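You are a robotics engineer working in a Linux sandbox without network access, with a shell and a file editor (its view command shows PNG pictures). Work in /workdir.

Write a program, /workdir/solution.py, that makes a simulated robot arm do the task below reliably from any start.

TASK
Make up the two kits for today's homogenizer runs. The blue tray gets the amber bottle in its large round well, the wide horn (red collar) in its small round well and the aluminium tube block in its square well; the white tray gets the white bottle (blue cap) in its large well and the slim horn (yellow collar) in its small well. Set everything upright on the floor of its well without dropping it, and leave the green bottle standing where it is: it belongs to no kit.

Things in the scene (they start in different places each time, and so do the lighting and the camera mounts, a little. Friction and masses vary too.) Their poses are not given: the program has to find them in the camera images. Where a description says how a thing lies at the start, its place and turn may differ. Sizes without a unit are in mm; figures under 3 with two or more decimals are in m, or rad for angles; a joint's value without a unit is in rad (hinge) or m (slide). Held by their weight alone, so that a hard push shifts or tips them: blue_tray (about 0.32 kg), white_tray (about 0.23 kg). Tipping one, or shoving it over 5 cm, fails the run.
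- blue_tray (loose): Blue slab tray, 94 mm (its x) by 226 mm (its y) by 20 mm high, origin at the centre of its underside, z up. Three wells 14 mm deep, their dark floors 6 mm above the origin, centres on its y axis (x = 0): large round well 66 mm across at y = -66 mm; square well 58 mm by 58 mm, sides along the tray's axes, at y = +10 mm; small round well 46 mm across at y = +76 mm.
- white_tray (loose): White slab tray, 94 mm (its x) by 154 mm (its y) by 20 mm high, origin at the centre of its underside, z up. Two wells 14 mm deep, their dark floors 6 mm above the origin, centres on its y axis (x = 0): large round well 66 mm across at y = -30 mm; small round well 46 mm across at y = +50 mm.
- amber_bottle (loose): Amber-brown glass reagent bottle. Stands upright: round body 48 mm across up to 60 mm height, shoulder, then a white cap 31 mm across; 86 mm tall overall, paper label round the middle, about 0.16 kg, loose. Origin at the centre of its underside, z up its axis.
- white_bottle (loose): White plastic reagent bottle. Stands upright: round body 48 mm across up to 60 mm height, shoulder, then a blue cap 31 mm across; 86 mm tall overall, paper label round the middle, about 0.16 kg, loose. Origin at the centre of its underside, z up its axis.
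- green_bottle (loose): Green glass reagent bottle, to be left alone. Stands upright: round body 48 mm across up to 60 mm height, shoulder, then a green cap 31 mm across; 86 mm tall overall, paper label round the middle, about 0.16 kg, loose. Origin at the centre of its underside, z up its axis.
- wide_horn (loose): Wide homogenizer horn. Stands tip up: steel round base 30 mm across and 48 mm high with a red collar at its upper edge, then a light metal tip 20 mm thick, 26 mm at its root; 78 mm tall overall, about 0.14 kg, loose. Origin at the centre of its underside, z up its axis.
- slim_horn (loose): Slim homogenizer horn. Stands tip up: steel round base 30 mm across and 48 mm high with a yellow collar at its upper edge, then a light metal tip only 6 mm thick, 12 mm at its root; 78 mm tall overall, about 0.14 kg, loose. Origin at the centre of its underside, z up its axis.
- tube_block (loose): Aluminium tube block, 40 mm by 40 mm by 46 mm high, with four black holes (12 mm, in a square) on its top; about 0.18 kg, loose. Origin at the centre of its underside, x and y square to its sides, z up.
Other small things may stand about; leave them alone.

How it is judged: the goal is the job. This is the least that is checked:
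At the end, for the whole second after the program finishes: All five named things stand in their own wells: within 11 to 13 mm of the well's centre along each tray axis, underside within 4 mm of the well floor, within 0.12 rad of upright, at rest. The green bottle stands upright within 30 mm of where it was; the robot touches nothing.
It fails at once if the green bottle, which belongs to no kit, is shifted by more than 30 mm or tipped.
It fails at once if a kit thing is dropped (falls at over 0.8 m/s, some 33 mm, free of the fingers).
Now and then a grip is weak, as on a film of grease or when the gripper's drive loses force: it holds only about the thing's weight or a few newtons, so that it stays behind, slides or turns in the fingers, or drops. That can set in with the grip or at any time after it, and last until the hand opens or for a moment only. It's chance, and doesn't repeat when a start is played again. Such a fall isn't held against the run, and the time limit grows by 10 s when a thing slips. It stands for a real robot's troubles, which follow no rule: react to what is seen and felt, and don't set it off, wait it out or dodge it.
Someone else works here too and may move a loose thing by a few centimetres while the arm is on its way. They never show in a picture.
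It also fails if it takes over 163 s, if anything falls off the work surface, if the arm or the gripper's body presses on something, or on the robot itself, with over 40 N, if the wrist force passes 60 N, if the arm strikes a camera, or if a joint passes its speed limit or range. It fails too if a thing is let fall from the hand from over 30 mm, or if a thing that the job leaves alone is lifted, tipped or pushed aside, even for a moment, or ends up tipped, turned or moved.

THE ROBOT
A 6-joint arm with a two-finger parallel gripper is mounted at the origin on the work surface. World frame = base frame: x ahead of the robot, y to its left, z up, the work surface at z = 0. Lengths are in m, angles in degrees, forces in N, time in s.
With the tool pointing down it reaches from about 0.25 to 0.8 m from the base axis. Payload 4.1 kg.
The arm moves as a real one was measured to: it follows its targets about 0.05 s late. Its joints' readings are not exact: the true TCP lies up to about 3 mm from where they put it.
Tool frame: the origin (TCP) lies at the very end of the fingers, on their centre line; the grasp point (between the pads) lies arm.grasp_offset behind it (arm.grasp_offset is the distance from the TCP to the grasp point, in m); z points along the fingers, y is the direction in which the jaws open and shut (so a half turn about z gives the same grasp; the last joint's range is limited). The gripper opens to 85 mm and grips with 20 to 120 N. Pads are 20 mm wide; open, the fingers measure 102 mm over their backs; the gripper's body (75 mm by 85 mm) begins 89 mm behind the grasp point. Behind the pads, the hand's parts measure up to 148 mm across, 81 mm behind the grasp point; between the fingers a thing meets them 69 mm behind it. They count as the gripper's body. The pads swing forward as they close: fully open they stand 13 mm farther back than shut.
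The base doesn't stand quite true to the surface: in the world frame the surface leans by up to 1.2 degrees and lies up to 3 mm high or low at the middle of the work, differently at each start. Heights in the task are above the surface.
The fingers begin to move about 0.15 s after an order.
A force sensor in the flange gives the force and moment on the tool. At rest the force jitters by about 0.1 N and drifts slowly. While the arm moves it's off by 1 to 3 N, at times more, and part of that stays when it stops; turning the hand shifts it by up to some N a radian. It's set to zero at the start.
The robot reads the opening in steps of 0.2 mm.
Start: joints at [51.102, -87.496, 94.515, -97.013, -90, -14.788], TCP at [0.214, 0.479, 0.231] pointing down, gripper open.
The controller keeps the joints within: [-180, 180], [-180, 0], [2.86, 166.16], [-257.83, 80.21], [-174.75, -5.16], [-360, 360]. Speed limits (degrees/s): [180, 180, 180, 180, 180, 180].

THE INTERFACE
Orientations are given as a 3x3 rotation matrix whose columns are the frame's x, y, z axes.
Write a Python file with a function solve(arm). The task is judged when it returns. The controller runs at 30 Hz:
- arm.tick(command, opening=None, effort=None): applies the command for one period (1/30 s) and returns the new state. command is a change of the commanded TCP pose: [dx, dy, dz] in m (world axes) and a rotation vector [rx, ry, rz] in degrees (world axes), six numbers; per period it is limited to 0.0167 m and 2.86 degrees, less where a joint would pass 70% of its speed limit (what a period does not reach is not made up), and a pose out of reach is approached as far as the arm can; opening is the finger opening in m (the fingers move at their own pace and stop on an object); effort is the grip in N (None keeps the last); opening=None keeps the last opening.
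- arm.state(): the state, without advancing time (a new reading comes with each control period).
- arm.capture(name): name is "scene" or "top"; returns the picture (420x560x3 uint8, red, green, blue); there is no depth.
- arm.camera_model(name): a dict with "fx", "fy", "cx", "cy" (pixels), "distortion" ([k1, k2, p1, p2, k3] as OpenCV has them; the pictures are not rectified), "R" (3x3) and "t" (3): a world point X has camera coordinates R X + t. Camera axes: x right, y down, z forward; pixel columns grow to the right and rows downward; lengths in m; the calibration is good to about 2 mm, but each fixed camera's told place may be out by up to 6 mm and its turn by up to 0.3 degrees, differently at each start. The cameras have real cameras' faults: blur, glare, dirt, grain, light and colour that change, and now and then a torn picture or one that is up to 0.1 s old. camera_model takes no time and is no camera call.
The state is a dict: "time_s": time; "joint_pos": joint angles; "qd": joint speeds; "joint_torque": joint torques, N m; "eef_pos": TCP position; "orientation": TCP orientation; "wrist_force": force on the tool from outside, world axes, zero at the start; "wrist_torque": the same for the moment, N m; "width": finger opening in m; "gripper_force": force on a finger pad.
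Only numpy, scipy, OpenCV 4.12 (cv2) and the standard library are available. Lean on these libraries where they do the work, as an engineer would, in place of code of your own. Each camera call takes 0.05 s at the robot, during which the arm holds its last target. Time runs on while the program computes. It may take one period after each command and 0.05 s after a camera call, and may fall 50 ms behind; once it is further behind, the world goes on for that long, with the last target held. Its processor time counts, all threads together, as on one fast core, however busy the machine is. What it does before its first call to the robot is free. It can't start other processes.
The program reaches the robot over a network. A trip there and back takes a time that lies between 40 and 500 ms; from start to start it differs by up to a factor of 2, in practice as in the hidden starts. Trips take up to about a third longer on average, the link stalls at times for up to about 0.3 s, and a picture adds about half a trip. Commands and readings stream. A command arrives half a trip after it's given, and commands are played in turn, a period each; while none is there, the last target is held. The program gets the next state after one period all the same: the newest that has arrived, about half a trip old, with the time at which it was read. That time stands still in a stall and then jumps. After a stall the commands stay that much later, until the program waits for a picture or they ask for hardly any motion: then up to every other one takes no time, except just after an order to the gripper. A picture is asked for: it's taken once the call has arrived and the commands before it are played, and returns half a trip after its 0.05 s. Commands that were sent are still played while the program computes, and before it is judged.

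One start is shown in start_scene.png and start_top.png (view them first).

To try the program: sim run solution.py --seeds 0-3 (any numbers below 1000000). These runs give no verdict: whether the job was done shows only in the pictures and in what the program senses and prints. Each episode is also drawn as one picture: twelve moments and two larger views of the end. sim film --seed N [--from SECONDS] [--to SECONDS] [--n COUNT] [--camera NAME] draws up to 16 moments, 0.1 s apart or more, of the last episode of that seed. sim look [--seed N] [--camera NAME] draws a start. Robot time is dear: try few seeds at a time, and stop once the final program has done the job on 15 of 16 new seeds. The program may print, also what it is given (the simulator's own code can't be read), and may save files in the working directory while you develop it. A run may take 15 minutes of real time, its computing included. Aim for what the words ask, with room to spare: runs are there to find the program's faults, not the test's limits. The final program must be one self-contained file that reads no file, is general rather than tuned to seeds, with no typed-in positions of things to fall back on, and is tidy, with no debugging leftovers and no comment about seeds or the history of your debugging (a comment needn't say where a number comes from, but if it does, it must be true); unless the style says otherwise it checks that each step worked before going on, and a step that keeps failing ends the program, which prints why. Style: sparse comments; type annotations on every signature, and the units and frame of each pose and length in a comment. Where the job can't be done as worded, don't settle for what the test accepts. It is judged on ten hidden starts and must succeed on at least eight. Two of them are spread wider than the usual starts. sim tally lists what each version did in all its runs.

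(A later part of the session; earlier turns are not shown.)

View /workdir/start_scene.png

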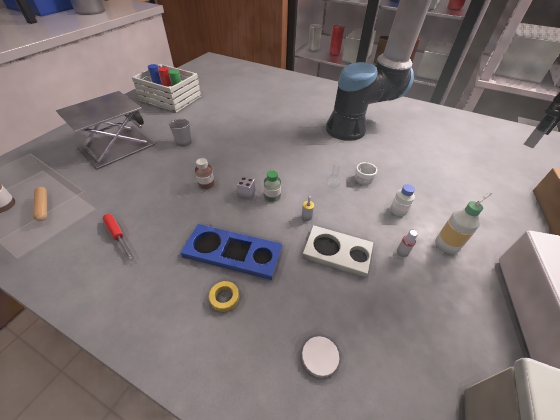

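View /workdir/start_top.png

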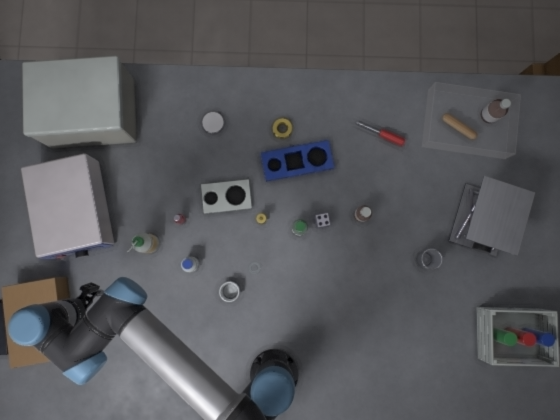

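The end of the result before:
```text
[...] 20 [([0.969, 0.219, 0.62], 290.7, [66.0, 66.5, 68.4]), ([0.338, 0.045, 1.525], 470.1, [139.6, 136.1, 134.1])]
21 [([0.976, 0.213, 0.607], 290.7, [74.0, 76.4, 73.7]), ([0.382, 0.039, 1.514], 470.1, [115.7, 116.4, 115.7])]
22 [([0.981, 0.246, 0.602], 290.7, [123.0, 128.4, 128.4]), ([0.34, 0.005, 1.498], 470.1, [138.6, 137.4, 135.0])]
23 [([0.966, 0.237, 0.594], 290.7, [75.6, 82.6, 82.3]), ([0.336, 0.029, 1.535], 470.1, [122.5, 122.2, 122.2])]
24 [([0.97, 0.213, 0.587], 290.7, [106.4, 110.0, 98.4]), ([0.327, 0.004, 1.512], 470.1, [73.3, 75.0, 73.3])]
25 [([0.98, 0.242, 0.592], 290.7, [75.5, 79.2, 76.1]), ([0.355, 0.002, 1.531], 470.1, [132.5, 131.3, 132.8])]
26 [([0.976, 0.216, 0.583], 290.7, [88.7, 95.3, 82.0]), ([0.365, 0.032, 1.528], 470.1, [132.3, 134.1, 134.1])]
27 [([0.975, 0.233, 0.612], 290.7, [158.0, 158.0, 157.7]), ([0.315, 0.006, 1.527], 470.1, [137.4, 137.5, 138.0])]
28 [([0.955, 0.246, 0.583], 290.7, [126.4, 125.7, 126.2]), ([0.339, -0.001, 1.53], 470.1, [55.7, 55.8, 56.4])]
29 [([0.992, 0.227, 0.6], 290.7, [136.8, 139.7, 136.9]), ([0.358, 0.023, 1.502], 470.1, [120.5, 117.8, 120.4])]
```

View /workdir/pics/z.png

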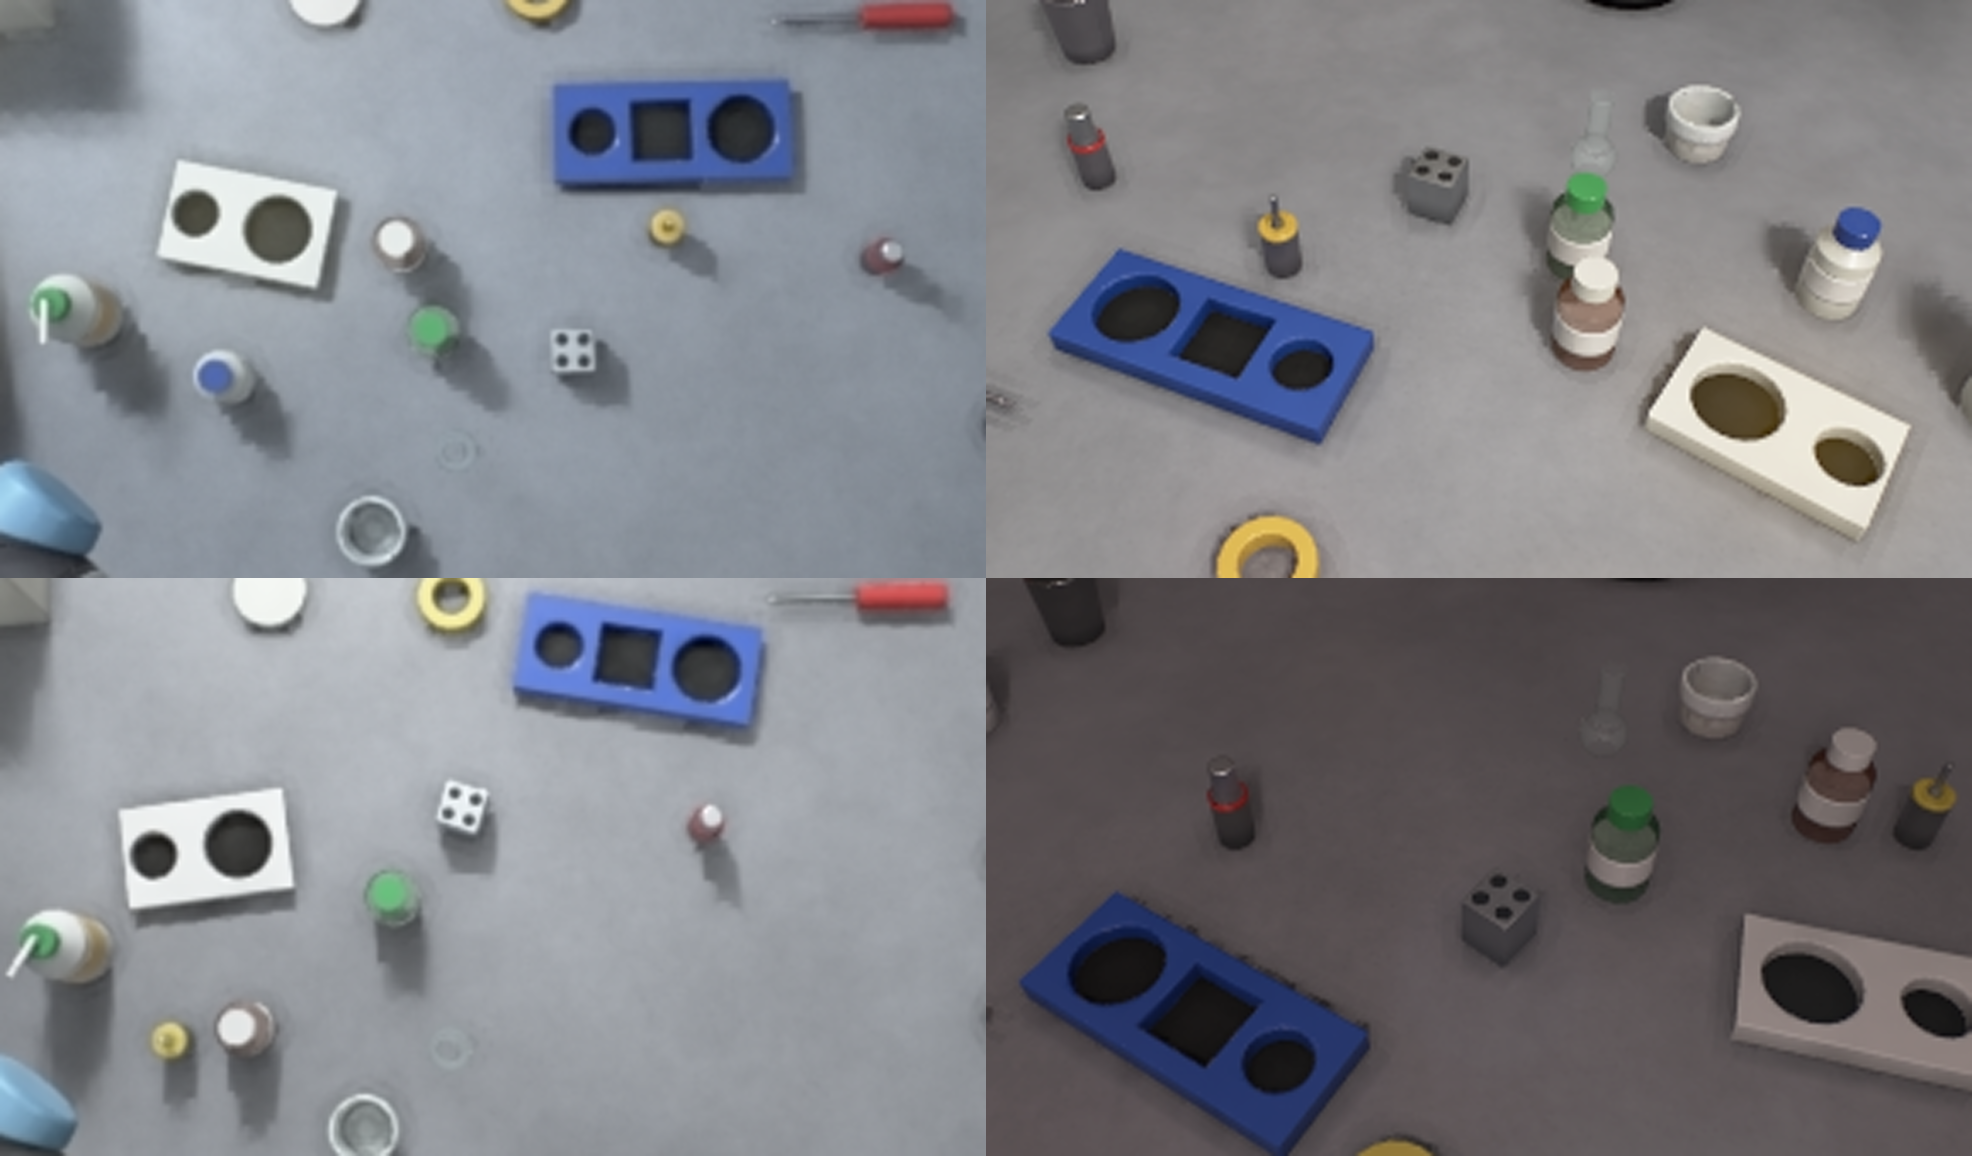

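```bash
cd /workdir; cat > exp1.py <<'E'
import numpy as np, pickle
from scipy.spatial.transform import Rotation as Rot
def solve(arm):
    s=arm.state(); P=[s['eef_pos'].copy(),Rot.from_matrix(s['orientation'])]
    log=[];shots=[]
    def move(p,R,op=None):
        p=np.array(p);d=p-P[0];rv=(R*P[1].inv()).as_rotvec(degrees=True)
        n=int(max(np.linalg.norm(d)/.012,np.linalg.norm(rv)/2.5)*1.5)+6
        u=np.linspace(0,1,n+1);u=u*u*(3-2*u)
        p0=P[0]
        for k,du in enumerate(np.diff(u)):
            st=arm.tick(np.r_[d*du,rv*du],opening=op);log.append((p0+d*u[k+1],st))
        P[0]=p;P[1]=R
        for k in range(20): log.append((p,arm.tick(np.zeros(6))))
        st=arm.state();print(np.round((st['eef_pos']-p)*1e3,2),np.round((Rot.from_matrix(st['orientation'])*R.inv()).as_rotvec(degrees=True),2),st['joint_pos'].round(0),st['wrist_force'].round(2),st['width'],st['time_s'])
        shots.append((st,{n:arm.capture(n) for n in('scene','top')}))
    D=lambda yaw,tilt=0:Rot.from_euler('z',yaw,degrees=True)*Rot.from_euler('y',-tilt,degrees=True)*Rot.from_euler('x',180,degrees=True)
    shots.append((s,{n:arm.capture(n) for n in('scene','top')}))
    move([.25,.42,.3],D(60))
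    move([.5,.15,.16],D(20),.085)
    move([.5,.15,.16],D(20,50),.04)
    move([.5,-.2,.16],D(-20,50),.0)
    move([.5,-.2,.13],D(40),.06)
    pickle.dump((log,shots,{n:arm.camera_model(n) for n in('scene','top')}),open('/workdir/data/exp1.pkl','wb'))
E
sim run exp1.py --seeds 3; python3 - <<'E'
import pickle,cv2,numpy as np
log,shots,cam=pickle.load(open('data/exp1.pkl','rb'))
rows=[]
for n in('scene','top'):
    T=[]
    for st,im in shots[2:]:
        c=cam[n];q=c['R']@st['eef_pos']+c['t'];u=(q[0]/q[2]*c['fx']+c['cx'],q[1]/q[2]*c['fy']+c['cy'])
        p=cv2.resize(cv2.getRectSubPix(im[n],(120,120),u)[...,::-1],None,fx=4,fy=4,interpolation=cv2.INTER_CUBIC);cv2.circle(p,(240,240),2,(0,0,255),-1);T.append(p)
    rows.append(np.hstack(T))
cv2.imwrite('pics/z.png',np.vstack(rows))
for p,st in log[45:130:2]: print(round(st['time_s'],3),((st['eef_pos']-p)*1e3).round(1),st['wrist_force'].round(2),st['wrist_torque'].round(3))
E
```

View /workdir/pics/z.png

```text
seed 3: ran (14.24 s)
  peaks (forces smoothed over 0.04 s; joint_speed as a share of its limit): {'wrist_N': 1.56, 'joint_speed': 0.51}; upsets: ['amber_bottle was moved 25 mm at 3.2 s']
  printed:
    [0.   0.   0.01] [-0. -0.  0.] [ 43. -93.  90. -87. -90. -17.] [ 0.14 -0.34 -0.72] 0.085374 1.65
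    [ 0. -0.  0.] [-0. -0.  0.] [   2.  -86.  103. -108.  -90.  -18.] [-0.15 -1.4  -0.05] 0.08505 4.5917
    [0.   0.   0.01] [-0. -0. -0.] [ -14. -101.  149. -183.  -65.  -23.] [ 0.04 -1.26  0.96] 0.040014 6.8833
    [ 0. -0. -0.] [-0.  0. -0.] [ -50.  -97.  147. -186.  -68.  -20.] [-0.67 -1.94  0.5 ] 0.0 9.625
    [0. 0. 0.] [-0. -0.  0.] [ -36.  -82.  104. -112.  -90.  -76.] [ 0.46 -0.78 -0.79] 0.05994 12.4583
seed 3 drawn, picture: /workdir/pics/film_33_3.png
1 run
2.35 [-11.8  12.8   6.6] [-0.32  0.66 -0.37] [0.068 0.068 0.001]
2.425 [-14.9  16.1   8.4] [-0.3  -0.05 -0.14] [ 0.065  0.073 -0.002]
2.492 [-18.   19.5  10.1] [-1.27  0.03 -0.72] [0.064 0.076 0.001]
2.558 [-20.7  22.4  11.7] [-0.9   0.4  -0.05] [ 0.059  0.07  -0.   ]
2.625 [-23.1  25.1  13. ] [ 0.16  0.09 -1.3 ] [0.052 0.07  0.001]
2.692 [-25.2  27.3  14.2] [ 0.26 -0.31 -1.43] [ 0.03   0.055 -0.001]
2.758 [-27.   29.2  15.2] [-0.3   0.09  0.43] [0.035 0.049 0.005]
2.825 [-28.4  30.8  16. ] [-0.38  0.59 -0.09] [ 0.034  0.044 -0.   ]
2.892 [-29.5  32.   16.6] [-0.58 -0.14 -1.19] [0.014 0.036 0.   ]
2.958 [-30.3  32.8  17.1] [ 0.63 -0.71 -1.02] [ 0.013  0.025 -0.003]
3.017 [-32.4  35.1  18.2] [ 0.06 -0.85 -1.13] [ 0.009  0.014 -0.002]
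3.092 [-30.9  33.5  17.3] [-1.66 -1.27 -1.09] [-0.011  0.016 -0.013]
3.158 [-30.7  33.3  17.2] [-0.65 -0.54 -1.4 ] [-0.017  0.015  0.   ]
3.225 [-30.2  32.7  17. ] [ 0.03 -1.83 -0.71] [-0.025  0.01  -0.009]
3.292 [-29.3  31.7  16.5] [-0.17 -1.57 -1.29] [-0.032  0.007 -0.012]
3.358 [-28.2  30.5  15.8] [ 0.5  -2.27 -1.01] [-0.04  -0.024 -0.013]
3.417 [-28.2  30.5  15.8] [-0.04 -0.87 -0.55] [-0.036 -0.014 -0.015]
3.483 [-26.3  28.4  14.8] [ 0.58 -0.77 -0.39] [-0.027 -0.02  -0.005]
3.558 [-22.7  24.5  12.7] [ 0.02 -0.68 -0.55] [-0.048 -0.029 -0.006]
3.625 [-20.2  21.8  11.3] [ 0.42 -2.29 -1.2 ] [-0.069 -0.035 -0.019]
3.692 [-17.4  18.7   9.7] [ 0.64 -1.16 -0.6 ] [-0.065 -0.04  -0.013]
3.75 [-15.2  16.3   8.4] [ 0.36 -0.84 -0.69] [-0.054 -0.042 -0.008]
3.825 [-10.7  11.5   5.9] [ 1.1  -1.63 -1.13] [-0.08  -0.058 -0.013]
3.883 [-7.6  8.1  4.1] [ 0.75 -1.28 -0.44] [-0.058 -0.063 -0.01 ]
3.958 [-3.1  3.2  1.6] [ 0.91 -1.33 -0.5 ] [-0.076 -0.079 -0.007]
4.025 [-0.7  0.6  0.3] [ 1.02 -1.98 -0.94] [-0.094 -0.082 -0.014]
4.092 [ 0.  -0.2 -0.2] [-0.11 -1.28 -0.09] [-0.042 -0.022 -0.009]
4.15 [ 0.  -0.1 -0.1] [-0.06 -1.41 -0.34] [-0.013  0.006 -0.009]
4.217 [ 0. -0. -0.] [-0.07 -1.21 -0.3 ] [-0.011  0.008 -0.008]
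4.292 [ 0. -0. -0.] [ 0.13 -1.26 -0.23] [-0.015  0.008 -0.014]
4.35 [ 0. -0.  0.] [-0.52 -1.21 -0.38] [-0.009  0.007 -0.006]
4.425 [ 0. -0. -0.] [-0.33 -1.19 -0.11] [-0.012  0.004 -0.01 ]
4.492 [ 0. -0.  0.] [-0.22 -1.29  0.04] [-0.012 -0.003 -0.009]
4.558 [-0. -0. -0.] [-0.35 -1.19 -0.36] [-0.013  0.007 -0.016]
5.058 [ 0. -0.  0.] [-0.37 -1.28 -0.19] [-0.006  0.006 -0.014]
5.125 [ 0. -0.  0.] [-0.15 -1.08 -0.15] [-0.018  0.001 -0.013]
5.192 [0.1 0.  0. ] [ 0.45 -0.81 -0.04] [ 0.017 -0.062 -0.006]
5.25 [ 0.2  0.  -0. ] [ 0.47 -0.85 -0.39] [ 0.022 -0.051 -0.012]
5.325 [ 0.3  0.  -0. ] [ 1.24 -1.29 -0.46] [-0.01  -0.022 -0.01 ]
5.383 [ 0.3  0.1 -0. ] [ 1.29 -1.58 -0.42] [-0.04   0.052 -0.018]
5.458 [ 0.3  0.1 -0. ] [ 1.07 -1.02  0.1 ] [-0.056  0.135 -0.007]
5.525 [0.3 0.1 0. ] [ 1.17 -0.85 -0.69] [-0.088  0.237 -0.013]
5.592 [0.2 0.1 0.1] [ 0.92 -1.12 -0.5 ] [-0.134  0.353 -0.013]
```

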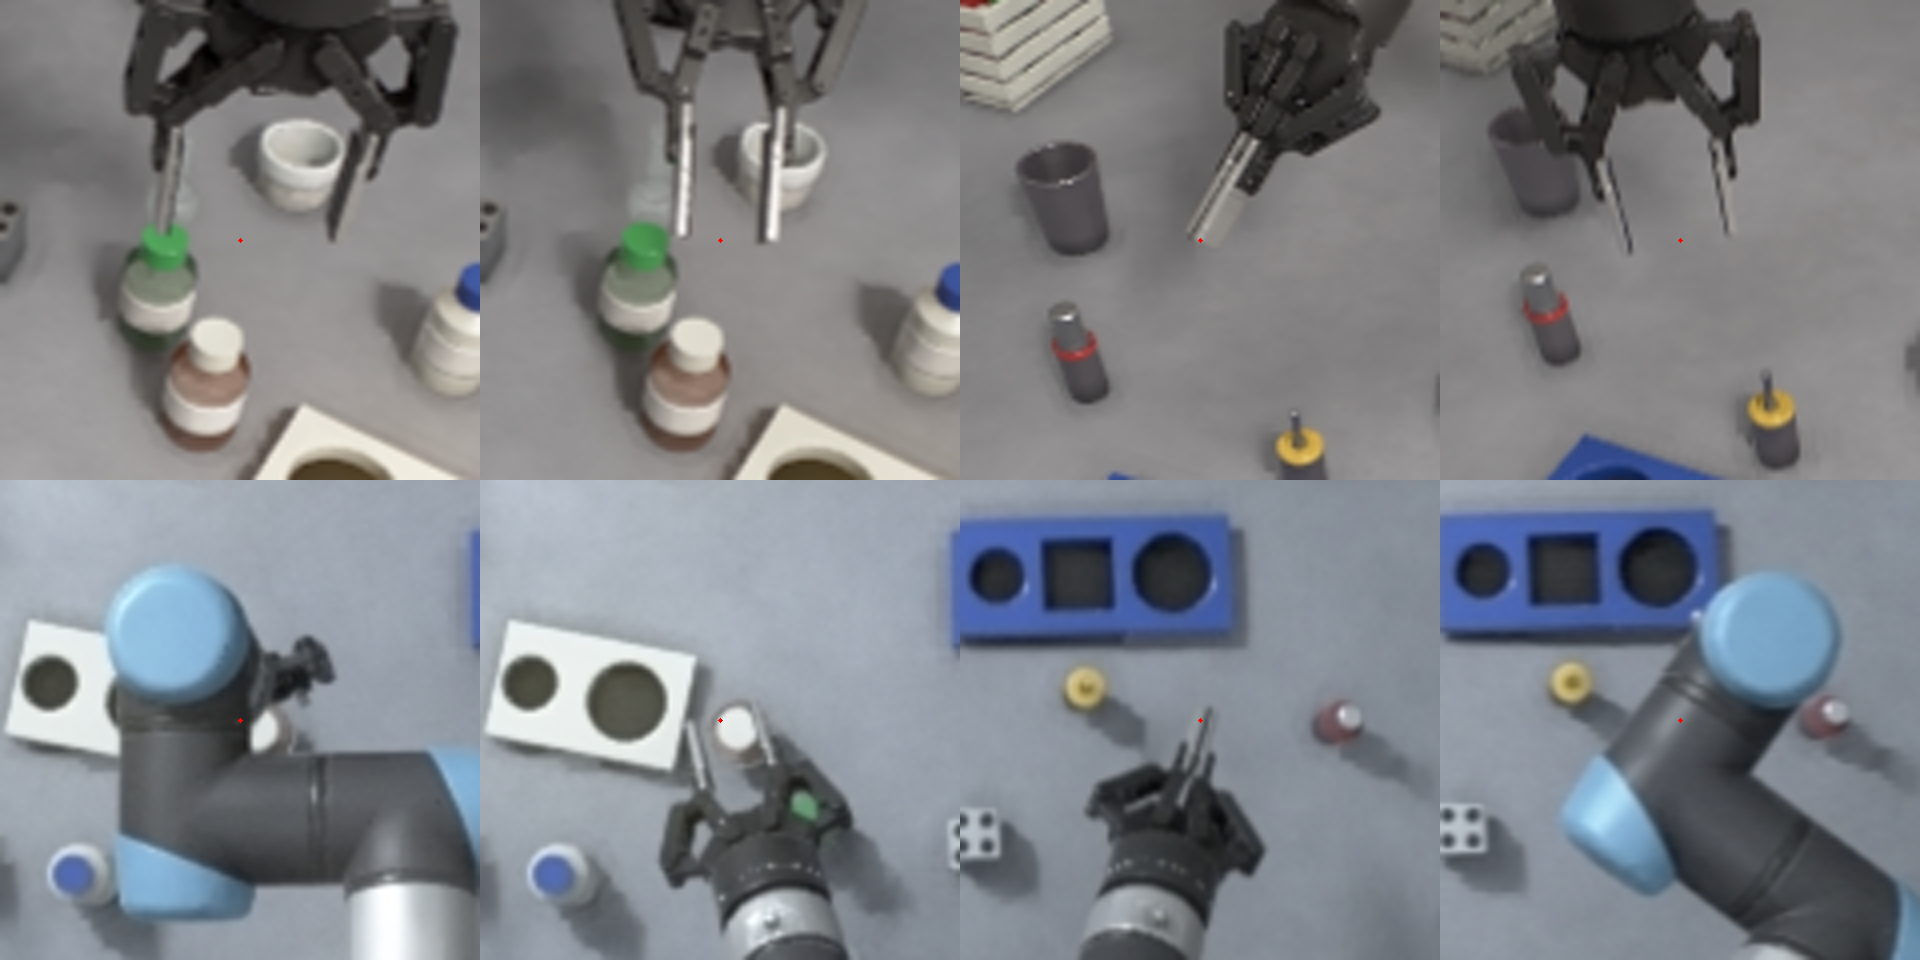

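```bash
cd /workdir; cat > vis.py <<'E'
from __future__ import annotations

from dataclasses import dataclass, field, replace
from typing import Any, Callable, Iterator, Sequence

import cv2
import numpy as np
from scipy import ndimage
from scipy.optimize import least_squares
from scipy.spatial import cKDTree
from scipy.spatial.transform import Rotation

cv2.setNumThreads(1)

Array = np.ndarray
Colour = tuple[float, float, float]  # red, green, blue as multiples of the bench's
Facet = tuple[str, Array, Array | None]  # part, convex outline, opening it is seen through
UP = np.array([0.0, 0.0, 1.0])


def turn(axis: Array, angle: float) -> Array:
    return Rotation.from_rotvec(np.asarray(axis) * angle).as_matrix()


@dataclass(frozen=True)
class Pose:
    p: Array  # origin, m, world frame unless said otherwise
    R: Array  # columns: the frame's axes

    def apply(self, points: Array) -> Array:
        return points @ self.R.T + self.p

    def local(self, points: Array) -> Array:
        return (points - self.p) @ self.R

    def shifted(self, offset: Array) -> Pose:
        return Pose(self.p + offset, self.R)


_ANGLES = np.linspace(0, 2 * np.pi, 24, endpoint=False)
_CIRCLE = np.c_[np.cos(_ANGLES), np.sin(_ANGLES), np.zeros(24)]
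_SQUARE = np.array([[1.0, -1, 0], [1, 1, 0], [-1, 1, 0], [-1, -1, 0]])


@dataclass
class Lathe:
    """A round thing: bands (z0, r0, z1, r1, side part, end part), m, own frame."""
    bands: list[tuple[float, float, float, float, str, str]]
    colours: dict[str, Colour]

    def __post_init__(self) -> None:
        self.rings = [(_CIRCLE * r0 + UP * z0, _CIRCLE * r1 + UP * z1) for z0, r0, z1, r1, _, _ in self.bands]
        self.points = np.vstack([ring for pair in self.rings for ring in pair])
        self.height = self.points[:, 2].max()

    def facets(self, eye: Array) -> Iterator[Facet]:
        order = np.argsort([-abs(eye[2] - (band[0] + band[2]) / 2) for band in self.bands])
        for i in order:
            z0, _, z1, _, side, end = self.bands[i]
            yield side, np.vstack(self.rings[i]), None
            if not z0 <= eye[2] <= z1:
                yield end, self.rings[i][int(eye[2] > z1)], None


@dataclass
class Slab:
    """A box with wells in its top: size and rim outlines in m, own frame."""
    size: tuple[float, float, float]
    rims: list[Array]
    depth: float
    colours: dict[str, Colour]

    def __post_init__(self) -> None:
        self.height = self.size[2]
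        self.base = _SQUARE * self.size / 2
        self.points = np.vstack([self.base, self.base + UP * self.height])

    def facets(self, eye: Array) -> Iterator[Facet]:
        top = UP * self.height
        yield "side", self.points, None
        for a, b in ((0, 1), (2, 3)):
            if eye[0] * np.sign(self.base[a, 0]) > self.size[0] / 2:
                yield "flank", self.points[[a, b, a + 4, b + 4]], None
        if eye[2] > self.height:
            yield "top", self.base + top, None
            for rim in self.rims:
                if self.depth:
                    yield "wall", rim + top, None
                yield "floor", rim + top - UP * self.depth, rim + top


Shape = Lathe | Slab


def bottle(body: Colour, shoulder: Colour, label: Colour, cap: Colour, lid: Colour) -> Lathe:
    g = G['bottle']
    return Lathe([(0, .024, g[0], .024, "body", "body"), (g[0], .0243, g[1], .0243, "label", "label"),
                  (g[1], .024, g[2], .024, "body", "shoulder"), (g[2], .024, g[3], g[4], "shoulder", "shoulder"),
                  (g[5], .0155, .086, .0155, "cap", "lid")],
                 dict(body=body, shoulder=shoulder, label=label, cap=cap, lid=lid))


def horn(root: float, tip: float, base: Colour, collar: Colour, metal: Colour, end: Colour) -> Lathe:
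    g = G['horn']
    return Lathe([(0, .015, g[0], .015, "base", "base"), (g[0], g[2], g[1], g[2], "collar", "collar"),
                  (g[1], root / 2, g[3], root / 2, "metal", "metal"), (g[3], tip / 2, .078, tip / 2, "metal", "end")],
                 dict(base=base, collar=collar, metal=metal, end=end))

G = dict(bottle=[.014,.040,.060,.071,.014,.073], horn=[.043,.048,.016,.054], hole=[.010])
def build():
  W=(1.5,1.5,1.5)
  return {
    "blue_tray": Slab((.094, .226, .020), [_CIRCLE * .033 + (0, -.066, 0), _SQUARE * .029 + (0, .010, 0), _CIRCLE * .023 + (0, .076, 0)], .014,
                      dict(side=(.3,.4,.9), flank=(.3,.4,.9), top=(.45,.65,1.4), wall=(.3,.4,.9), floor=(.3,.3,.3))),
    "white_tray": Slab((.094, .154, .020), [_CIRCLE * .033 + (0, -.030, 0), _CIRCLE * .023 + (0, .050, 0)], .014,
                      dict(side=(1.1,1.1,1.1), flank=(1.1,1.1,1.1), top=W, wall=(1,1,1), floor=(.3,.3,.3))),
    "amber_bottle": bottle((.7,.5,.45),(1,.8,.7),(1.3,1.3,1.3),(1.3,1.3,1.3),W),
    "white_bottle": bottle((1.2,1.2,1.2),(1.4,1.4,1.4),(1.3,1.3,1.3),(.3,.45,1.1),(.45,.6,1.4)),
    "green_bottle": bottle((.5,.7,.5),(.7,.95,.75),(1.3,1.3,1.3),(.3,.9,.4),(.45,1.1,.55)),
    "wide_horn": horn(.026,.020,(.6,.6,.6),(1.2,.45,.45),(.9,.9,.9),(1.4,1.4,1.4)),
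    "slim_horn": horn(.012,.006,(.6,.6,.6),(1.45,1.25,.5),(.9,.9,.9),(1.2,1.2,1.2)),
    "tube_block": Slab((.040, .040, .046), [_CIRCLE * .006 + corner * G['hole'][0] for corner in _SQUARE], 0.0,
                      dict(side=(.8,.8,.8), flank=(.8,.8,.8), top=(1.3,1.3,1.3), floor=(.3,.3,.3))),
  }
SHAPES = build()

# Brightness and two colour axes; colour counts for more, as shadows have none.
FEATURES = np.array([[1 / 3, 1 / 3, 1 / 3], [1.2, -1.2, 0], [-.7, -.7, 1.4]], np.float32)
SUPERSAMPLE = 4


@dataclass
class Camera:
    K: Array
    distortion: Array
    pose: Pose  # camera frame in the world
    blur: float  # px

    def project(self, points: Array) -> Array:
        q = self.pose.local(np.asarray(points, float))
        u = q[..., :2] / q[..., 2:]
        r2 = (u ** 2).sum(-1, keepdims=True)
        u = u * (1 + r2 * (self.distortion[0] + r2 * self.distortion[1]))
        return u * np.diag(self.K)[:2] + self.K[:2, 2]

    def cast(self, pixel: Array, bench: Bench, height: float) -> Array:
        """World point, m, seen at the pixel and lying `height` m above the bench."""
        u = cv2.undistortPoints(np.reshape(pixel, (1, 1, 2)).astype(float), self.K, self.distortion)
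        ray = self.pose.R @ np.r_[u.ravel(), 1]
        above = self.pose.p[2] - bench.z(self.pose.p) - height
        return self.pose.p + ray * above / (bench.slope @ ray[:2] - ray[2])


@dataclass
class Bench:
    level: float = 0.0  # world z at the middle of the work, m
    slope: Array = field(default_factory=lambda: np.zeros(2))

    def z(self, xy: Array) -> Array:
        return self.level + (np.asarray(xy)[..., :2] - (.5, 0)) @ self.slope

    def point(self, xy: Array, height: float = 0.0) -> Array:
        xy = np.asarray(xy)[..., :2]
        return np.concatenate([xy, (self.z(xy) + height)[..., None]], -1)


@dataclass
class View:
    camera: Camera
    image: Array  # FEATURES of the picture relative to the bare bench, which is 0


def relative_to_bench(picture: Array) -> Array:
    small = cv2.resize(picture, None, fx=.25, fy=.25, interpolation=cv2.INTER_AREA)
    gain = 110 / max(float(np.median(small)), 1)
    bare = cv2.medianBlur(np.clip(small * gain, 0, 255).astype(np.uint8), 25).astype(np.float32) / gain
    bare = cv2.resize(cv2.GaussianBlur(bare, (0, 0), 2), picture.shape[1::-1])
    ratio = picture / (bare + 1)
    ratio *= np.minimum(1, 2 / np.maximum(ratio.max(-1, keepdims=True), 1e-3))
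    return cv2.transform(ratio - 1, FEATURES)


def window(shape: Shape, pose: Pose, camera: Camera, pad: int) -> Array:
    """Pixel box [u0, v0, u1, v1] round the thing."""
    uv = camera.project(pose.apply(shape.points))
    return np.r_[np.floor(uv.min(0)) - pad, np.ceil(uv.max(0)) + pad + 1].astype(int)


def crop(image: Array, box: Array) -> Array:
    size = box[2:] - box[:2]
    return cv2.warpAffine(image, np.c_[np.eye(2), -box[:2]], tuple(size), flags=cv2.INTER_NEAREST)


def paint(shape: Shape, pose: Pose, camera: Camera, box: Array) -> Array:
    """Supersampled map of part numbers, 0 for the background."""
    def outline(points: Array) -> Array:
        uv = (camera.project(pose.apply(points)) - box[:2] + .5) * SUPERSAMPLE - .5
        return cv2.convexHull(uv.astype(np.float32))

    labels = np.zeros((box[[3, 2]] - box[[1, 0]]) * SUPERSAMPLE, np.uint8)
    parts = list(shape.colours)
    for part, points, opening in shape.facets(pose.local(camera.pose.p)):
        polygon = outline(points)
        if opening is not None and shape.depth:
            _, polygon = cv2.intersectConvexConvex(polygon, outline(opening))
        if polygon is not None:
            cv2.fillConvexPoly(labels, np.rint(polygon * 16).astype(np.int32), parts.index(part) + 1, shift=4)
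    return labels


def coverage(shape: Shape, pose: Pose, camera: Camera, box: Array) -> Array:
    """Share of each pixel that each part covers."""
    labels = paint(shape, pose, camera, box)
    size = tuple(box[2:] - box[:2])
    layers = [cv2.resize(cv2.compare(labels, i + 1, cv2.CMP_EQ), size, interpolation=cv2.INTER_AREA)
              for i in range(len(shape.colours))]
    return cv2.GaussianBlur(np.dstack(layers).astype(np.float32) / 255, (0, 0), camera.blur)


def palette(shape: Shape) -> Array:
    return (np.array(list(shape.colours.values()), np.float32) - 1) @ FEATURES.T


def surround(cover: Array) -> Array:
    """Mask of the thing and a rim of background."""
    return cv2.dilate((cover.sum(-1) > .3).astype(np.float32), cv2.getStructuringElement(cv2.MORPH_ELLIPSE, (7, 7)))


def match_map(shape: Shape, pose: Pose, view: View, offsets: Array) -> Array:
    """Correlation of the picture with the thing at `pose` plus each world offset, m."""
    box = window(shape, pose, view.camera, 4)
    cover = coverage(shape, pose, view.camera, box)
    mask = surround(cover)
    template = (cover @ palette(shape)) * mask[..., None]
    template[..., 0] -= mask * template[..., 0].sum() / mask.sum()
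    middle = pose.apply(UP * shape.height / 2)
    shift = view.camera.project(middle + offsets) - view.camera.project(middle)
    low, high = np.floor(shift.min((0, 1))).astype(int), np.ceil(shift.max((0, 1))).astype(int)
    area = crop(view.image, box + np.r_[low, high])
    product = cv2.matchTemplate(area, template, cv2.TM_CCORR)
    energy = cv2.matchTemplate((area ** 2).sum(-1), mask, cv2.TM_CCORR)
    energy -= cv2.matchTemplate(area[..., 0].copy(), mask, cv2.TM_CCORR) ** 2 / mask.sum()
    own = (template ** 2).sum()
    score = product / np.sqrt(own * (np.maximum(energy, 0) + .03 * own))
    return cv2.remap(score, (shift - low).astype(np.float32), None, cv2.INTER_LINEAR, borderMode=cv2.BORDER_REPLICATE)


def grid(half: Sequence[float], step: float) -> Array:
    xs, ys = (np.arange(-round(h / step), round(h / step) + 1) * step for h in half)
    return np.stack(np.meshgrid(xs, ys, [0.0], indexing="ij"), -1)[:, :, 0]


def nudge(shape: Shape, pose: Pose, twist: Array) -> Pose:
    """Pose moved by a world shift (m) and a turn (rad) about the thing's middle."""
    R = Rotation.from_rotvec(twist[3:]).as_matrix() @ pose.R
    return Pose(pose.p + twist[:3] + (pose.R - R)[:, 2] * shape.height / 2, R)


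def refine(shape: Shape, pose: Pose, views: Sequence[View], twists: Array, rounds: int = 5, out=None) -> Pose:
    """Fit the drawn thing to the pictures along the given small twists; part colours and background are free."""
    prior = palette(shape)
    for _ in range(rounds):
        normal, gradient = 1e-3 * np.eye(len(twists)), np.zeros(len(twists))
        for view in views:
            box = window(shape, pose, view.camera, 5)
            cover = coverage(shape, pose, view.camera, box)
            rows, cols = np.nonzero(surround(cover))
            seen = crop(view.image, box)[rows, cols]
            at = np.c_[rows / cover.shape[0], cols / cover.shape[1]]
            knots = grid((.5, .5), .5).reshape(-1, 3)[:, :2] + .5
            patches = np.exp(-((at[:, None] - knots) ** 2).sum(-1) / .1)
            patches /= patches.sum(1, keepdims=True)

            def design(layers: Array) -> Array:
                parts = layers[rows, cols]
                return np.c_[parts, patches * (1 - parts.sum(1, keepdims=True))]

            A = design(cover)
            expected = np.r_[prior, np.zeros((len(knots), 3))]
            weight = np.ones(len(A))
            for _ in range(3):
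                solver = np.linalg.solve((A.T * weight) @ A + .5 * np.eye(A.shape[1]), A.T * weight)
                colours = expected + solver @ (seen - A @ expected)
                error = seen - A @ colours
                size = (error ** 2).sum(1)
                noise = np.median(size) + 1e-3
                weight = 1 / (1 + size / (6 * noise))
            slopes = np.array([(design(coverage(shape, nudge(shape, pose, t), view.camera, box)) - A) @ colours
                               for t in twists])
            slopes -= A @ (solver @ slopes)
            weighted = (slopes * weight[:, None] / noise).reshape(len(twists), -1)
            normal += weighted @ slopes.reshape(len(twists), -1).T
            gradient += weighted @ error.ravel()
            if out is not None: out.update(colours=colours,cost=np.log(1+size/.05).sum(),area=cover.sum((0,1)))
        step = np.clip(1.3 * np.linalg.solve(normal, gradient), -3, 3)
        pose = nudge(shape, pose, step @ twists)
        if np.abs(step).max() < .15:
            break
    return pose

SLIDE = np.eye(6)[:2] * .001
SPIN = np.eye(6)[5:] * .015
WORK = np.array([[.2, .85], [-.55, .55]])

def yaws(name):
    if name.endswith('tray'): return np.radians(np.arange(0,360,10))
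    if name=='tube_block': return np.radians(np.arange(0,90,15))
    return [0.0]

def candidates(name, top, bench, count=4):
    shape=SHAPES[name]
    found=[]
    flat=name.endswith('tray')
    half=np.array([.33,.55]) if flat else np.array([.165,.14])
    offs=grid(half,.003)
    centres=[WORK.mean(1)] if flat else [(x,y) for x in(.36,.69) for y in (-.42,-.14,.14,.42)]
    for c in centres:
        for yaw in yaws(name):
            pose=Pose(bench.point(c),turn(UP,yaw))
            s=match_map(shape,pose,top,offs)
            peak=(s==cv2.dilate(s,np.ones((15,15))))&(s>.25)
            found+=[(v,Pose(bench.point(pose.p+o),pose.R)) for v,o in zip(s[peak],offs[peak])]
    found.sort(key=lambda f:-f[0]); out=[]
    for v,p in found:
        if all(np.linalg.norm(p.p-q.p)>.025 for _,q in out): out.append((v,p))
        if len(out)==count: break
    return out
def mkcam(m,name):
    return Camera(np.array([[m['fx'],0,m['cx']],[0,m['fy'],m['cy']],[0,0,1]]),np.array(m['distortion'],float),Pose(-m['R'].T@m['t'],m['R'].T),{'top':.8,'scene':.55}[name])
E
cat > t1.py <<'E'
import os; os.environ['OPENBLAS_NUM_THREADS']='1'
import pickle,time,sys
from vis import *
from multiprocessing import Pool
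def load(s):
    d=pickle.load(open(f'data/s{s}.pkl','rb'))
    return {n:View(mkcam(d['cam'][n],n),relative_to_bench(np.median(d['img'][n],0).astype(np.float32))) for n in d['cam']}
def run(s):
    V=load(s);b=Bench();res={};line=f'{s:2d} '
    t0=time.process_time()
    for name,sh in SHAPES.items():
        C=[]
        for v,p in candidates(name,V['top'],b):
            offs=grid((.024,.024),.002);m=match_map(sh,p,V['scene'],offs)
            C.append((v+m.max(),v,m.max(),p,p.shifted(offs.reshape(-1,3)[m.argmax()])))
        C.sort(key=lambda c:-c[0]);c=C[0]
        tw=np.r_[SLIDE,SPIN] if isinstance(sh,Slab) else SLIDE
        o1={};o2={}
        res[name]=(refine(sh,c[3],[V['top']],tw,8,o1),refine(sh,c[4],[V['scene']],tw,8,o2),o1,o2)
        line+=f"| {c[1]:.2f} {c[2]:.2f} m{c[0]-(C[1][0] if len(C)>1 else 0):.2f} "
    print(line,round(time.process_time()-t0,1),flush=True)
    return res
if __name__=='__main__':
    print(list(SHAPES))
    R=Pool(4).map(run,range(30));pickle.dump(R,open('data/R.pkl','wb'))
    for s,r in enumerate(R): print(s,' '.join('%5.1f,%5.1f|'%tuple((v[1].p-v[0].p)[:2]*1e3) for v in r.values()))
    for n,sh in SHAPES.items():
        for k in (2,3):
            col=np.median([r[n][k]['colours'][:len(sh.colours)] for r in R],0)@np.linalg.inv(FEATURES.T)+1
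            print(n,k,{p:tuple(c.round(2).tolist()) for p,c in zip(sh.colours,col)})
E
python3 t1.py
```

```text
['blue_tray', 'white_tray', 'amber_bottle', 'white_bottle', 'green_bottle', 'wide_horn', 'slim_horn', 'tube_block']
 4 | 0.91 0.84 m0.40 | 0.87 0.85 m0.38 | 0.76 0.56 m0.06 | 0.72 0.65 m0.63 | 0.83 0.40 m0.77 | 0.70 0.76 m0.40 | 0.86 0.71 m0.29 | 0.60 0.61 m0.63  2.7
 2 | 0.92 0.93 m0.36 | 0.88 0.86 m0.45 | 0.75 0.63 m0.38 | 0.65 0.78 m0.69 | 0.55 0.58 m0.75 | 0.61 0.71 m0.44 | 0.82 0.87 m0.44 | 0.44 0.68 m0.55  2.7
 6 | 0.89 0.81 m0.36 | 0.85 0.85 m0.36 | 0.82 0.63 m0.25 | 0.83 0.73 m0.63 | 0.85 0.31 m0.70 | 0.68 0.77 m0.43 | 0.85 0.84 m0.45 | 0.38 0.65 m0.37  2.9
 0 | 0.87 0.84 m0.36 | 0.87 0.87 m0.41 | 0.81 0.70 m0.42 | 0.83 0.84 m0.65 | 0.65 0.60 m0.75 | 0.70 0.75 m0.49 | 0.83 0.84 m0.46 | 0.51 0.64 m0.64  2.9
 5 | 0.90 0.86 m0.33 | 0.79 0.86 m0.40 | 0.71 0.64 m0.34 | 0.77 0.80 m0.88 | 0.76 0.64 m0.87 | 0.61 0.77 m0.43 | 0.78 0.66 m0.14 | 0.51 0.56 m0.49  2.7
 3 | 0.89 0.93 m0.39 | 0.85 0.86 m0.42 | 0.74 0.70 m0.51 | 0.61 0.79 m0.67 | 0.74 0.63 m0.87 | 0.62 0.77 m0.46 | 0.84 0.89 m0.40 | 0.44 0.62 m0.54  2.8
 7 | 0.89 0.93 m0.36 | 0.91 0.93 m0.47 | 0.77 0.74 m0.34 | 0.83 0.83 m0.82 | 0.80 0.82 m1.15 | 0.77 0.81 m0.64 | 0.82 0.91 m0.46 | 0.51 0.78 m0.72  2.7
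 1 | 0.91 0.91 m0.35 | 0.88 0.84 m0.35 | 0.76 0.57 m0.33 | 0.85 0.83 m1.04 | 0.77 0.72 m0.76 | 0.75 0.76 m0.48 | 0.83 0.87 m0.44 | 0.52 0.65 m0.58  2.8
10 | 0.92 0.91 m0.39 | 0.89 0.89 m0.45 | 0.82 0.76 m0.57 | 0.82 0.73 m0.83 | 0.82 0.68 m0.90 | 0.73 0.71 m0.44 | 0.82 0.84 m0.38 | 0.40 0.60 m0.28  2.7
14 | 0.90 0.94 m0.40 | 0.84 0.87 m0.33 | 0.73 0.69 m0.17 | 0.64 0.80 m0.34 | 0.84 0.75 m1.05 | 0.61 0.81 m0.45 | 0.83 0.88 m0.50 | 0.38 0.58 m0.40  2.6
12 | 0.92 0.90 m0.41 | 0.90 0.91 m0.44 | 0.74 0.66 m0.21 | 0.62 0.70 m0.50 | 0.83 0.72 m1.15 | 0.60 0.52 m0.01 | 0.81 0.83 m0.39 | 0.37 0.67 m0.41  2.8
 8 | 0.93 0.88 m0.41 | 0.83 0.81 m0.35 | 0.72 0.67 m0.25 | 0.74 0.35 m0.29 | 0.79 0.30 m0.64 | 0.61 0.79 m0.42 | 0.86 0.85 m0.42 | 0.43 0.50 m0.22  2.9
15 | 0.91 0.93 m0.35 | 0.81 0.83 m0.33 | 0.72 0.60 m0.10 | 0.80 0.81 m0.91 | 0.68 0.66 m0.89 | 0.66 0.63 m0.25 | 0.83 0.87 m0.52 | 0.33 0.68 m0.48  2.7
11 | 0.85 0.85 m0.36 | 0.80 0.89 m0.41 | 0.57 0.55 m0.03 | 0.79 0.73 m0.76 | 0.77 0.59 m0.97 | 0.46 0.64 m0.17 | 0.78 0.81 m0.32 | 0.46 0.57 m0.36  2.8
13 | 0.91 0.90 m0.34 | 0.86 0.85 m0.38 | 0.76 0.72 m0.51 | 0.68 0.23 m0.15 | 0.83 0.71 m1.10 | 0.67 0.77 m0.43 | 0.84 0.86 m0.40 | 0.48 0.73 m0.65  2.8
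 9 | 0.89 0.91 m0.37 | 0.84 0.71 m0.34 | 0.71 0.64 m0.31 | 0.72 0.75 m0.79 | 0.81 0.45 m0.80 | 0.50 0.73 m0.32 | 0.61 0.81 m0.17 | 0.38 0.54 m0.35  2.8
16 | 0.89 0.85 m0.35 | 0.91 0.87 m0.46 | 0.80 0.74 m0.30 | 0.85 0.80 m0.98 | 0.67 0.57 m0.97 | 0.68 0.72 m0.35 | 0.83 0.87 m0.44 | 0.39 0.60 m0.40  2.8
20 | 0.92 0.66 m0.36 | 0.83 0.87 m0.33 | 0.73 0.60 m0.15 | 0.77 0.76 m0.73 | 0.81 0.44 m0.77 | 0.67 0.68 m0.38 | 0.82 0.83 m0.32 | 0.40 0.56 m0.30  2.8
18 | 0.91 0.92 m0.40 | 0.88 0.87 m0.40 | 0.63 0.50 m0.03 | 0.82 0.79 m0.88 | 0.71 0.40 m0.57 | 0.65 0.74 m0.38 | 0.77 0.85 m0.36 | 0.62 0.35 m0.48  2.9
22 | 0.86 0.91 m0.31 | 0.86 0.83 m0.46 | 0.74 0.75 m0.56 | 0.82 0.87 m1.03 | 0.80 0.75 m1.06 | 0.67 0.80 m0.56 | 0.76 0.84 m0.34 | 0.41 0.69 m0.65  2.9
17 | 0.89 0.79 m0.32 | 0.89 0.87 m0.38 | 0.71 0.65 m0.41 | 0.71 0.75 m0.69 | 0.85 0.72 m1.03 | 0.75 0.84 m0.58 | 0.84 0.87 m0.44 | 0.43 0.59 m0.35  2.7
21 | 0.82 0.92 m0.36 | 0.91 0.92 m0.48 | 0.75 0.63 m0.27 | 0.82 0.86 m0.87 | 0.73 0.74 m1.01 | 0.54 0.74 m0.30 | 0.83 0.89 m0.50 | 0.47 0.68 m0.59  2.7
19 | 0.90 0.85 m0.41 | 0.90 0.89 m0.46 | 0.77 0.69 m0.23 | 0.76 0.81 m0.74 | 0.58 0.56 m0.76 | 0.76 0.78 m0.54 | 0.82 0.86 m0.40 | 0.31 0.64 m0.42  2.8
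23 | 0.92 0.95 m0.40 | 0.85 0.90 m0.42 | 0.77 0.74 m0.28 | 0.83 0.86 m0.91 | 0.74 0.73 m1.07 | 0.73 0.81 m0.58 | 0.82 0.89 m0.45 | 0.34 0.63 m0.46  2.7
24 | 0.93 0.95 m0.37 | 0.89 0.89 m0.43 | 0.80 0.69 m0.72 | 0.65 0.75 m0.68 | 0.81 0.74 m1.06 | 0.73 0.80 m0.68 | 0.77 0.84 m0.28 | 0.50 0.55 m0.49  2.9
26 | 0.88 0.77 m0.37 | 0.87 0.89 m0.42 | 0.73 0.66 m0.27 | 0.82 0.72 m0.83 | 0.80 0.40 m0.70 | 0.70 0.72 m0.36 | 0.81 0.81 m0.35 | 0.52 0.55 m0.53  2.9
28 | 0.90 0.91 m0.36 | 0.85 0.89 m0.36 | 0.81 0.71 m0.24 | 0.80 0.72 m0.60 | 0.70 0.71 m0.96 | 0.70 0.82 m0.58 | 0.83 0.89 m0.52 | 0.39 0.67 m0.38  3.0
25 | 0.88 0.89 m0.34 | 0.87 0.87 m0.41 | 0.77 0.72 m0.23 | 0.80 0.77 m0.81 | 0.78 0.70 m0.98 | 0.62 0.75 m0.45 | 0.82 0.88 m0.51 | 0.34 0.59 m0.29  2.9
27 | 0.86 0.88 m0.31 | 0.88 0.88 m0.39 | 0.73 0.72 m0.25 | 0.74 0.82 m0.86 | 0.83 0.77 m1.16 | 0.77 0.81 m0.71 | 0.83 0.87 m0.48 | 0.46 0.71 m0.65  2.8
29 | 0.84 0.91 m0.34 | 0.88 0.86 m0.43 | 0.81 0.72 m0.50 | 0.79 0.82 m0.90 | 0.80 0.71 m1.08 | 0.76 0.82 m0.71 | 0.84 0.89 m0.46 | 0.46 0.45 m0.39  3.0
0 -15.9, -3.8| -12.1, -4.7| -20.5, -4.1| -13.0, -4.8| -23.9, -2.9| -18.6, -1.9| -18.7, -6.6|  -8.7, -4.1|
1  10.6, -5.9|  10.2,-10.6|   7.0,-11.5|  11.2, -5.5|   4.7,-11.6|   6.6,-11.0|   8.7, -9.5|  10.0, -9.7|
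2 -10.5,  1.3|  -5.2,  6.7|   0.3, 15.2|  -9.2,  1.4|  -9.9, -1.2|  -1.6,  8.2|  -8.1,  2.1|  -3.5,  5.1|
3   0.7,  7.2|   1.0,  5.1|  -4.0,  5.2|   6.9,  6.3|   4.7,  7.1|   4.4,  7.5|   0.9,  6.2|   5.9,  7.3|
4  -2.0,  1.4|   1.7, -0.9|  -4.2,-11.7|  -2.0, -6.5|  -5.4, -2.4|  -0.2, -2.9|  -6.4, -1.4|  -7.4,  1.7|
5   3.9, -0.2|  -1.6, -1.7|  -3.4, -2.3|   3.3, -0.9|  -0.0, -3.3|   4.5, -3.4| -11.5, -1.8|  10.4,  1.0|
6   2.5,  3.4|   4.6,  4.3|  -1.5,  3.1|   2.2,  2.6|  23.1,  4.4|   3.2,  0.3|   0.3,  2.3|   0.7,  1.5|
7  -4.4,  2.2|  -7.9,  4.7| -15.4,  6.3|   1.6,  9.4| -10.5,  2.4|  -4.8,  2.1| -10.6,  4.9|  -5.2,  2.5|
8   7.0,  0.5|   5.6,  4.6|   7.4,  1.4|   5.5,  4.0|   5.4,  4.3|   6.5,  3.6|   4.7,  2.7|   5.1,  2.4|
9  -8.5,  3.3|  -8.5, -0.3| -19.2, -6.2|  -8.3,  3.4|  -7.5,  4.5| -10.6,  0.7| -13.1,  1.0|   1.1, 14.3|
10  -0.6,  2.6|   3.8,  5.2|   1.8,  4.0|  -1.2,  2.8|   3.9,  7.5|  -2.0,  1.9|  -0.1,  2.0|  -7.7,  3.2|
11   8.2, -2.3|   5.0,  0.5|  28.7,  7.2|   7.2, -1.3|  10.5, -3.3|   9.2, -1.3|   5.7, -2.4|   9.5, -1.8|
12  -1.9, -2.8|   1.3, -4.6|  -0.3, -1.9|  -1.9, -5.7|   7.1, -3.6|   0.1,  2.7|   3.9, -2.7|   2.6, -2.6|
13  -7.9, -0.2|  -7.9, -2.0|  -8.5, -1.4|  21.7, 22.9| -14.9, -4.1| -11.4, -2.0|  -8.5, -1.2|  -9.5, -2.2|
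14   1.4, -1.3|   2.3, -1.8|  -4.8, -7.4|   1.3, -0.5|  -1.5, -3.5|   0.8, -1.2|   3.6, -1.7|   3.5, -1.8|
15   1.3, -4.5|   5.2,  2.5|   1.2, -2.2|   9.7,  4.0|  -8.8, -5.7|   8.9,  8.4|  -0.1, -3.3|  -9.9,  7.1|
16   6.4, 12.8|   8.3,  8.8|   7.1,  8.8|  11.8,  7.3|   6.3, 13.2|   6.0, 11.5|   6.0, 11.1|   5.0, 13.4|
17   6.1, -6.6|  11.2, -5.3|   6.4, -7.1|   5.1, -5.6|  16.0,  0.2|  14.2, -7.4|   7.2, -7.8|  10.6, -6.0|
18  -1.2, -1.3|  -1.5, -2.3|   4.0, -1.6|   1.6,  3.2|   8.1, -0.2|   2.8, -0.1|  -0.9, -1.5|   3.4,  0.2|
19  -6.2, -3.6|  -9.5, -4.1|  -8.9, -2.5|  -7.4, -3.1|  -4.2, -1.4| -12.2, -0.0|  -9.8, -4.2|  -5.3, -3.4|
20  -2.5,  2.2|   1.4,  2.3|  -5.9,  0.5|   6.6,  2.1|  -3.6,  0.9|  -1.5,  0.7|   3.5,  3.8|   1.5,  3.2|
21  -8.0, -8.0| -10.7,-10.0| -17.7, -9.4| -14.6,-13.4| -21.5, -6.8| -14.0,-10.7| -16.5,-13.6| -10.3, -8.5|
22  -1.8,  7.7|  -0.9,  6.0|  -7.9,  1.6|  -3.5,  7.7| -10.3,  4.1|  -3.8,  4.6|  -3.3,  4.1|  -2.5,  6.9|
23  -6.0,  6.8|  -6.0,  5.6| -12.1, -3.7|  -3.7,  7.0|  -8.1,  5.0|  -6.3,  7.5|  -5.0,  7.1|  -6.3,  5.6|
24   6.3, -4.6|   1.9, -6.9|   3.5, -6.2|   2.9, -6.6|   3.7, -6.2|   6.4, -6.9|   0.9, -7.1|  10.3, -1.7|
25   7.5, -1.3|   2.7, -0.5|  -2.7, -1.4|   2.1, -2.5|  -2.7, -4.2|   1.3, -2.1|   0.7, -1.7|   7.1, -1.2|
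26  11.7,  4.3|  12.5,  7.8|  14.8,  7.1|  14.9,  7.4|  14.5,  3.4|  13.6,  5.0|  11.4,  2.5|  13.0,  6.1|
27  -2.3,  8.5|  -5.4,  6.0| -10.4,  8.2|  -2.1,  6.8|  -9.4,  5.2|  -2.3,  8.4|   0.2, 14.1|  -0.2, 10.8|
28   0.5, -1.8|   0.2, -0.4|  -5.7, -6.6|   2.9,  1.9|  -5.7, -1.9|   0.2,  1.5|  -0.2,  0.0|   0.8, -0.6|
29  12.2, -3.3|   4.7, -3.3|  -1.5, -9.3|  -6.3,-10.3|   4.6, -3.0|   7.5, -4.0|  -1.2, -7.7|  12.4, -1.6|
blue_tray 2 {'side': (0.36, 0.44, 0.8), 'flank': (0.33, 0.41, 0.65), 'top': (0.61, 0.76, 1.17), 'wall': (0.24, 0.39, 0.84), 'floor': (0.28, 0.3, 0.34)}
blue_tray 3 {'side': (0.41, 0.48, 0.72), 'flank': (0.27, 0.34, 0.55), 'top': (0.61, 0.79, 1.28), 'wall': (0.19, 0.29, 0.55), 'floor': (0.3, 0.3, 0.29)}
white_tray 2 {'side': (1.07, 1.06, 1.06), 'flank': (0.88, 0.87, 0.86), 'top': (1.54, 1.5, 1.47), 'wall': (1.25, 1.23, 1.23), 'floor': (0.34, 0.33, 0.33)}
white_tray 3 {'side': (0.98, 0.98, 0.98), 'flank': (0.69, 0.67, 0.65), 'top': (1.56, 1.55, 1.54), 'wall': (0.77, 0.76, 0.73), 'floor': (0.32, 0.3, 0.29)}
amber_bottle 2 {'body': (0.73, 0.61, 0.56), 'shoulder': (0.81, 0.72, 0.68), 'label': (0.98, 0.99, 0.98), 'cap': (1.28, 1.21, 1.17), 'lid': (1.6, 1.55, 1.51)}
amber_bottle 3 {'body': (0.76, 0.66, 0.6), 'shoulder': (0.89, 0.76, 0.7), 'label': (0.95, 0.94, 0.91), 'cap': (1.11, 1.11, 1.1), 'lid': (1.58, 1.57, 1.56)}
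white_bottle 2 {'body': (0.97, 0.96, 0.92), 'shoulder': (1.28, 1.26, 1.25), 'label': (0.97, 0.96, 0.95), 'cap': (0.55, 0.61, 0.89), 'lid': (0.6, 0.72, 1.12)}
white_bottle 3 {'body': (0.91, 0.9, 0.87), 'shoulder': (1.37, 1.36, 1.34), 'label': (0.91, 0.9, 0.86), 'cap': (0.29, 0.39, 0.72), 'lid': (0.52, 0.72, 1.3)}
green_bottle 2 {'body': (0.63, 0.71, 0.59), 'shoulder': (0.8, 0.88, 0.79), 'label': (1.17, 1.12, 1.14), 'cap': (0.56, 0.99, 0.61), 'lid': (0.7, 1.06, 0.75)}
green_bottle 3 {'body': (0.73, 0.78, 0.71), 'shoulder': (0.73, 0.84, 0.72), 'label': (0.97, 0.96, 0.94), 'cap': (0.44, 0.79, 0.51), 'lid': (0.68, 1.09, 0.74)}
wide_horn 2 {'base': (0.66, 0.59, 0.6), 'collar': (0.89, 0.6, 0.6), 'metal': (0.74, 0.57, 0.58), 'end': (1.42, 1.36, 1.35)}
wide_horn 3 {'base': (0.57, 0.57, 0.58), 'collar': (0.98, 0.41, 0.41), 'metal': (0.76, 0.72, 0.74), 'end': (1.15, 1.14, 1.15)}
slim_horn 2 {'base': (0.51, 0.51, 0.46), 'collar': (1.41, 1.29, 0.85), 'metal': (1.04, 0.94, 0.46), 'end': (1.28, 1.23, 1.05)}
slim_horn 3 {'base': (0.58, 0.59, 0.6), 'collar': (1.46, 1.32, 0.7), 'metal': (0.89, 0.84, 0.66), 'end': (1.11, 1.11, 1.13)}
tube_block 2 {'side': (0.63, 0.64, 0.65), 'flank': (0.57, 0.58, 0.59), 'top': (1.54, 1.51, 1.5), 'floor': (0.47, 0.48, 0.5)}
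tube_block 3 {'side': (0.68, 0.68, 0.69), 'flank': (0.68, 0.69, 0.71), 'top': (1.28, 1.27, 1.28), 'floor': (0.42, 0.41, 0.4)}
```

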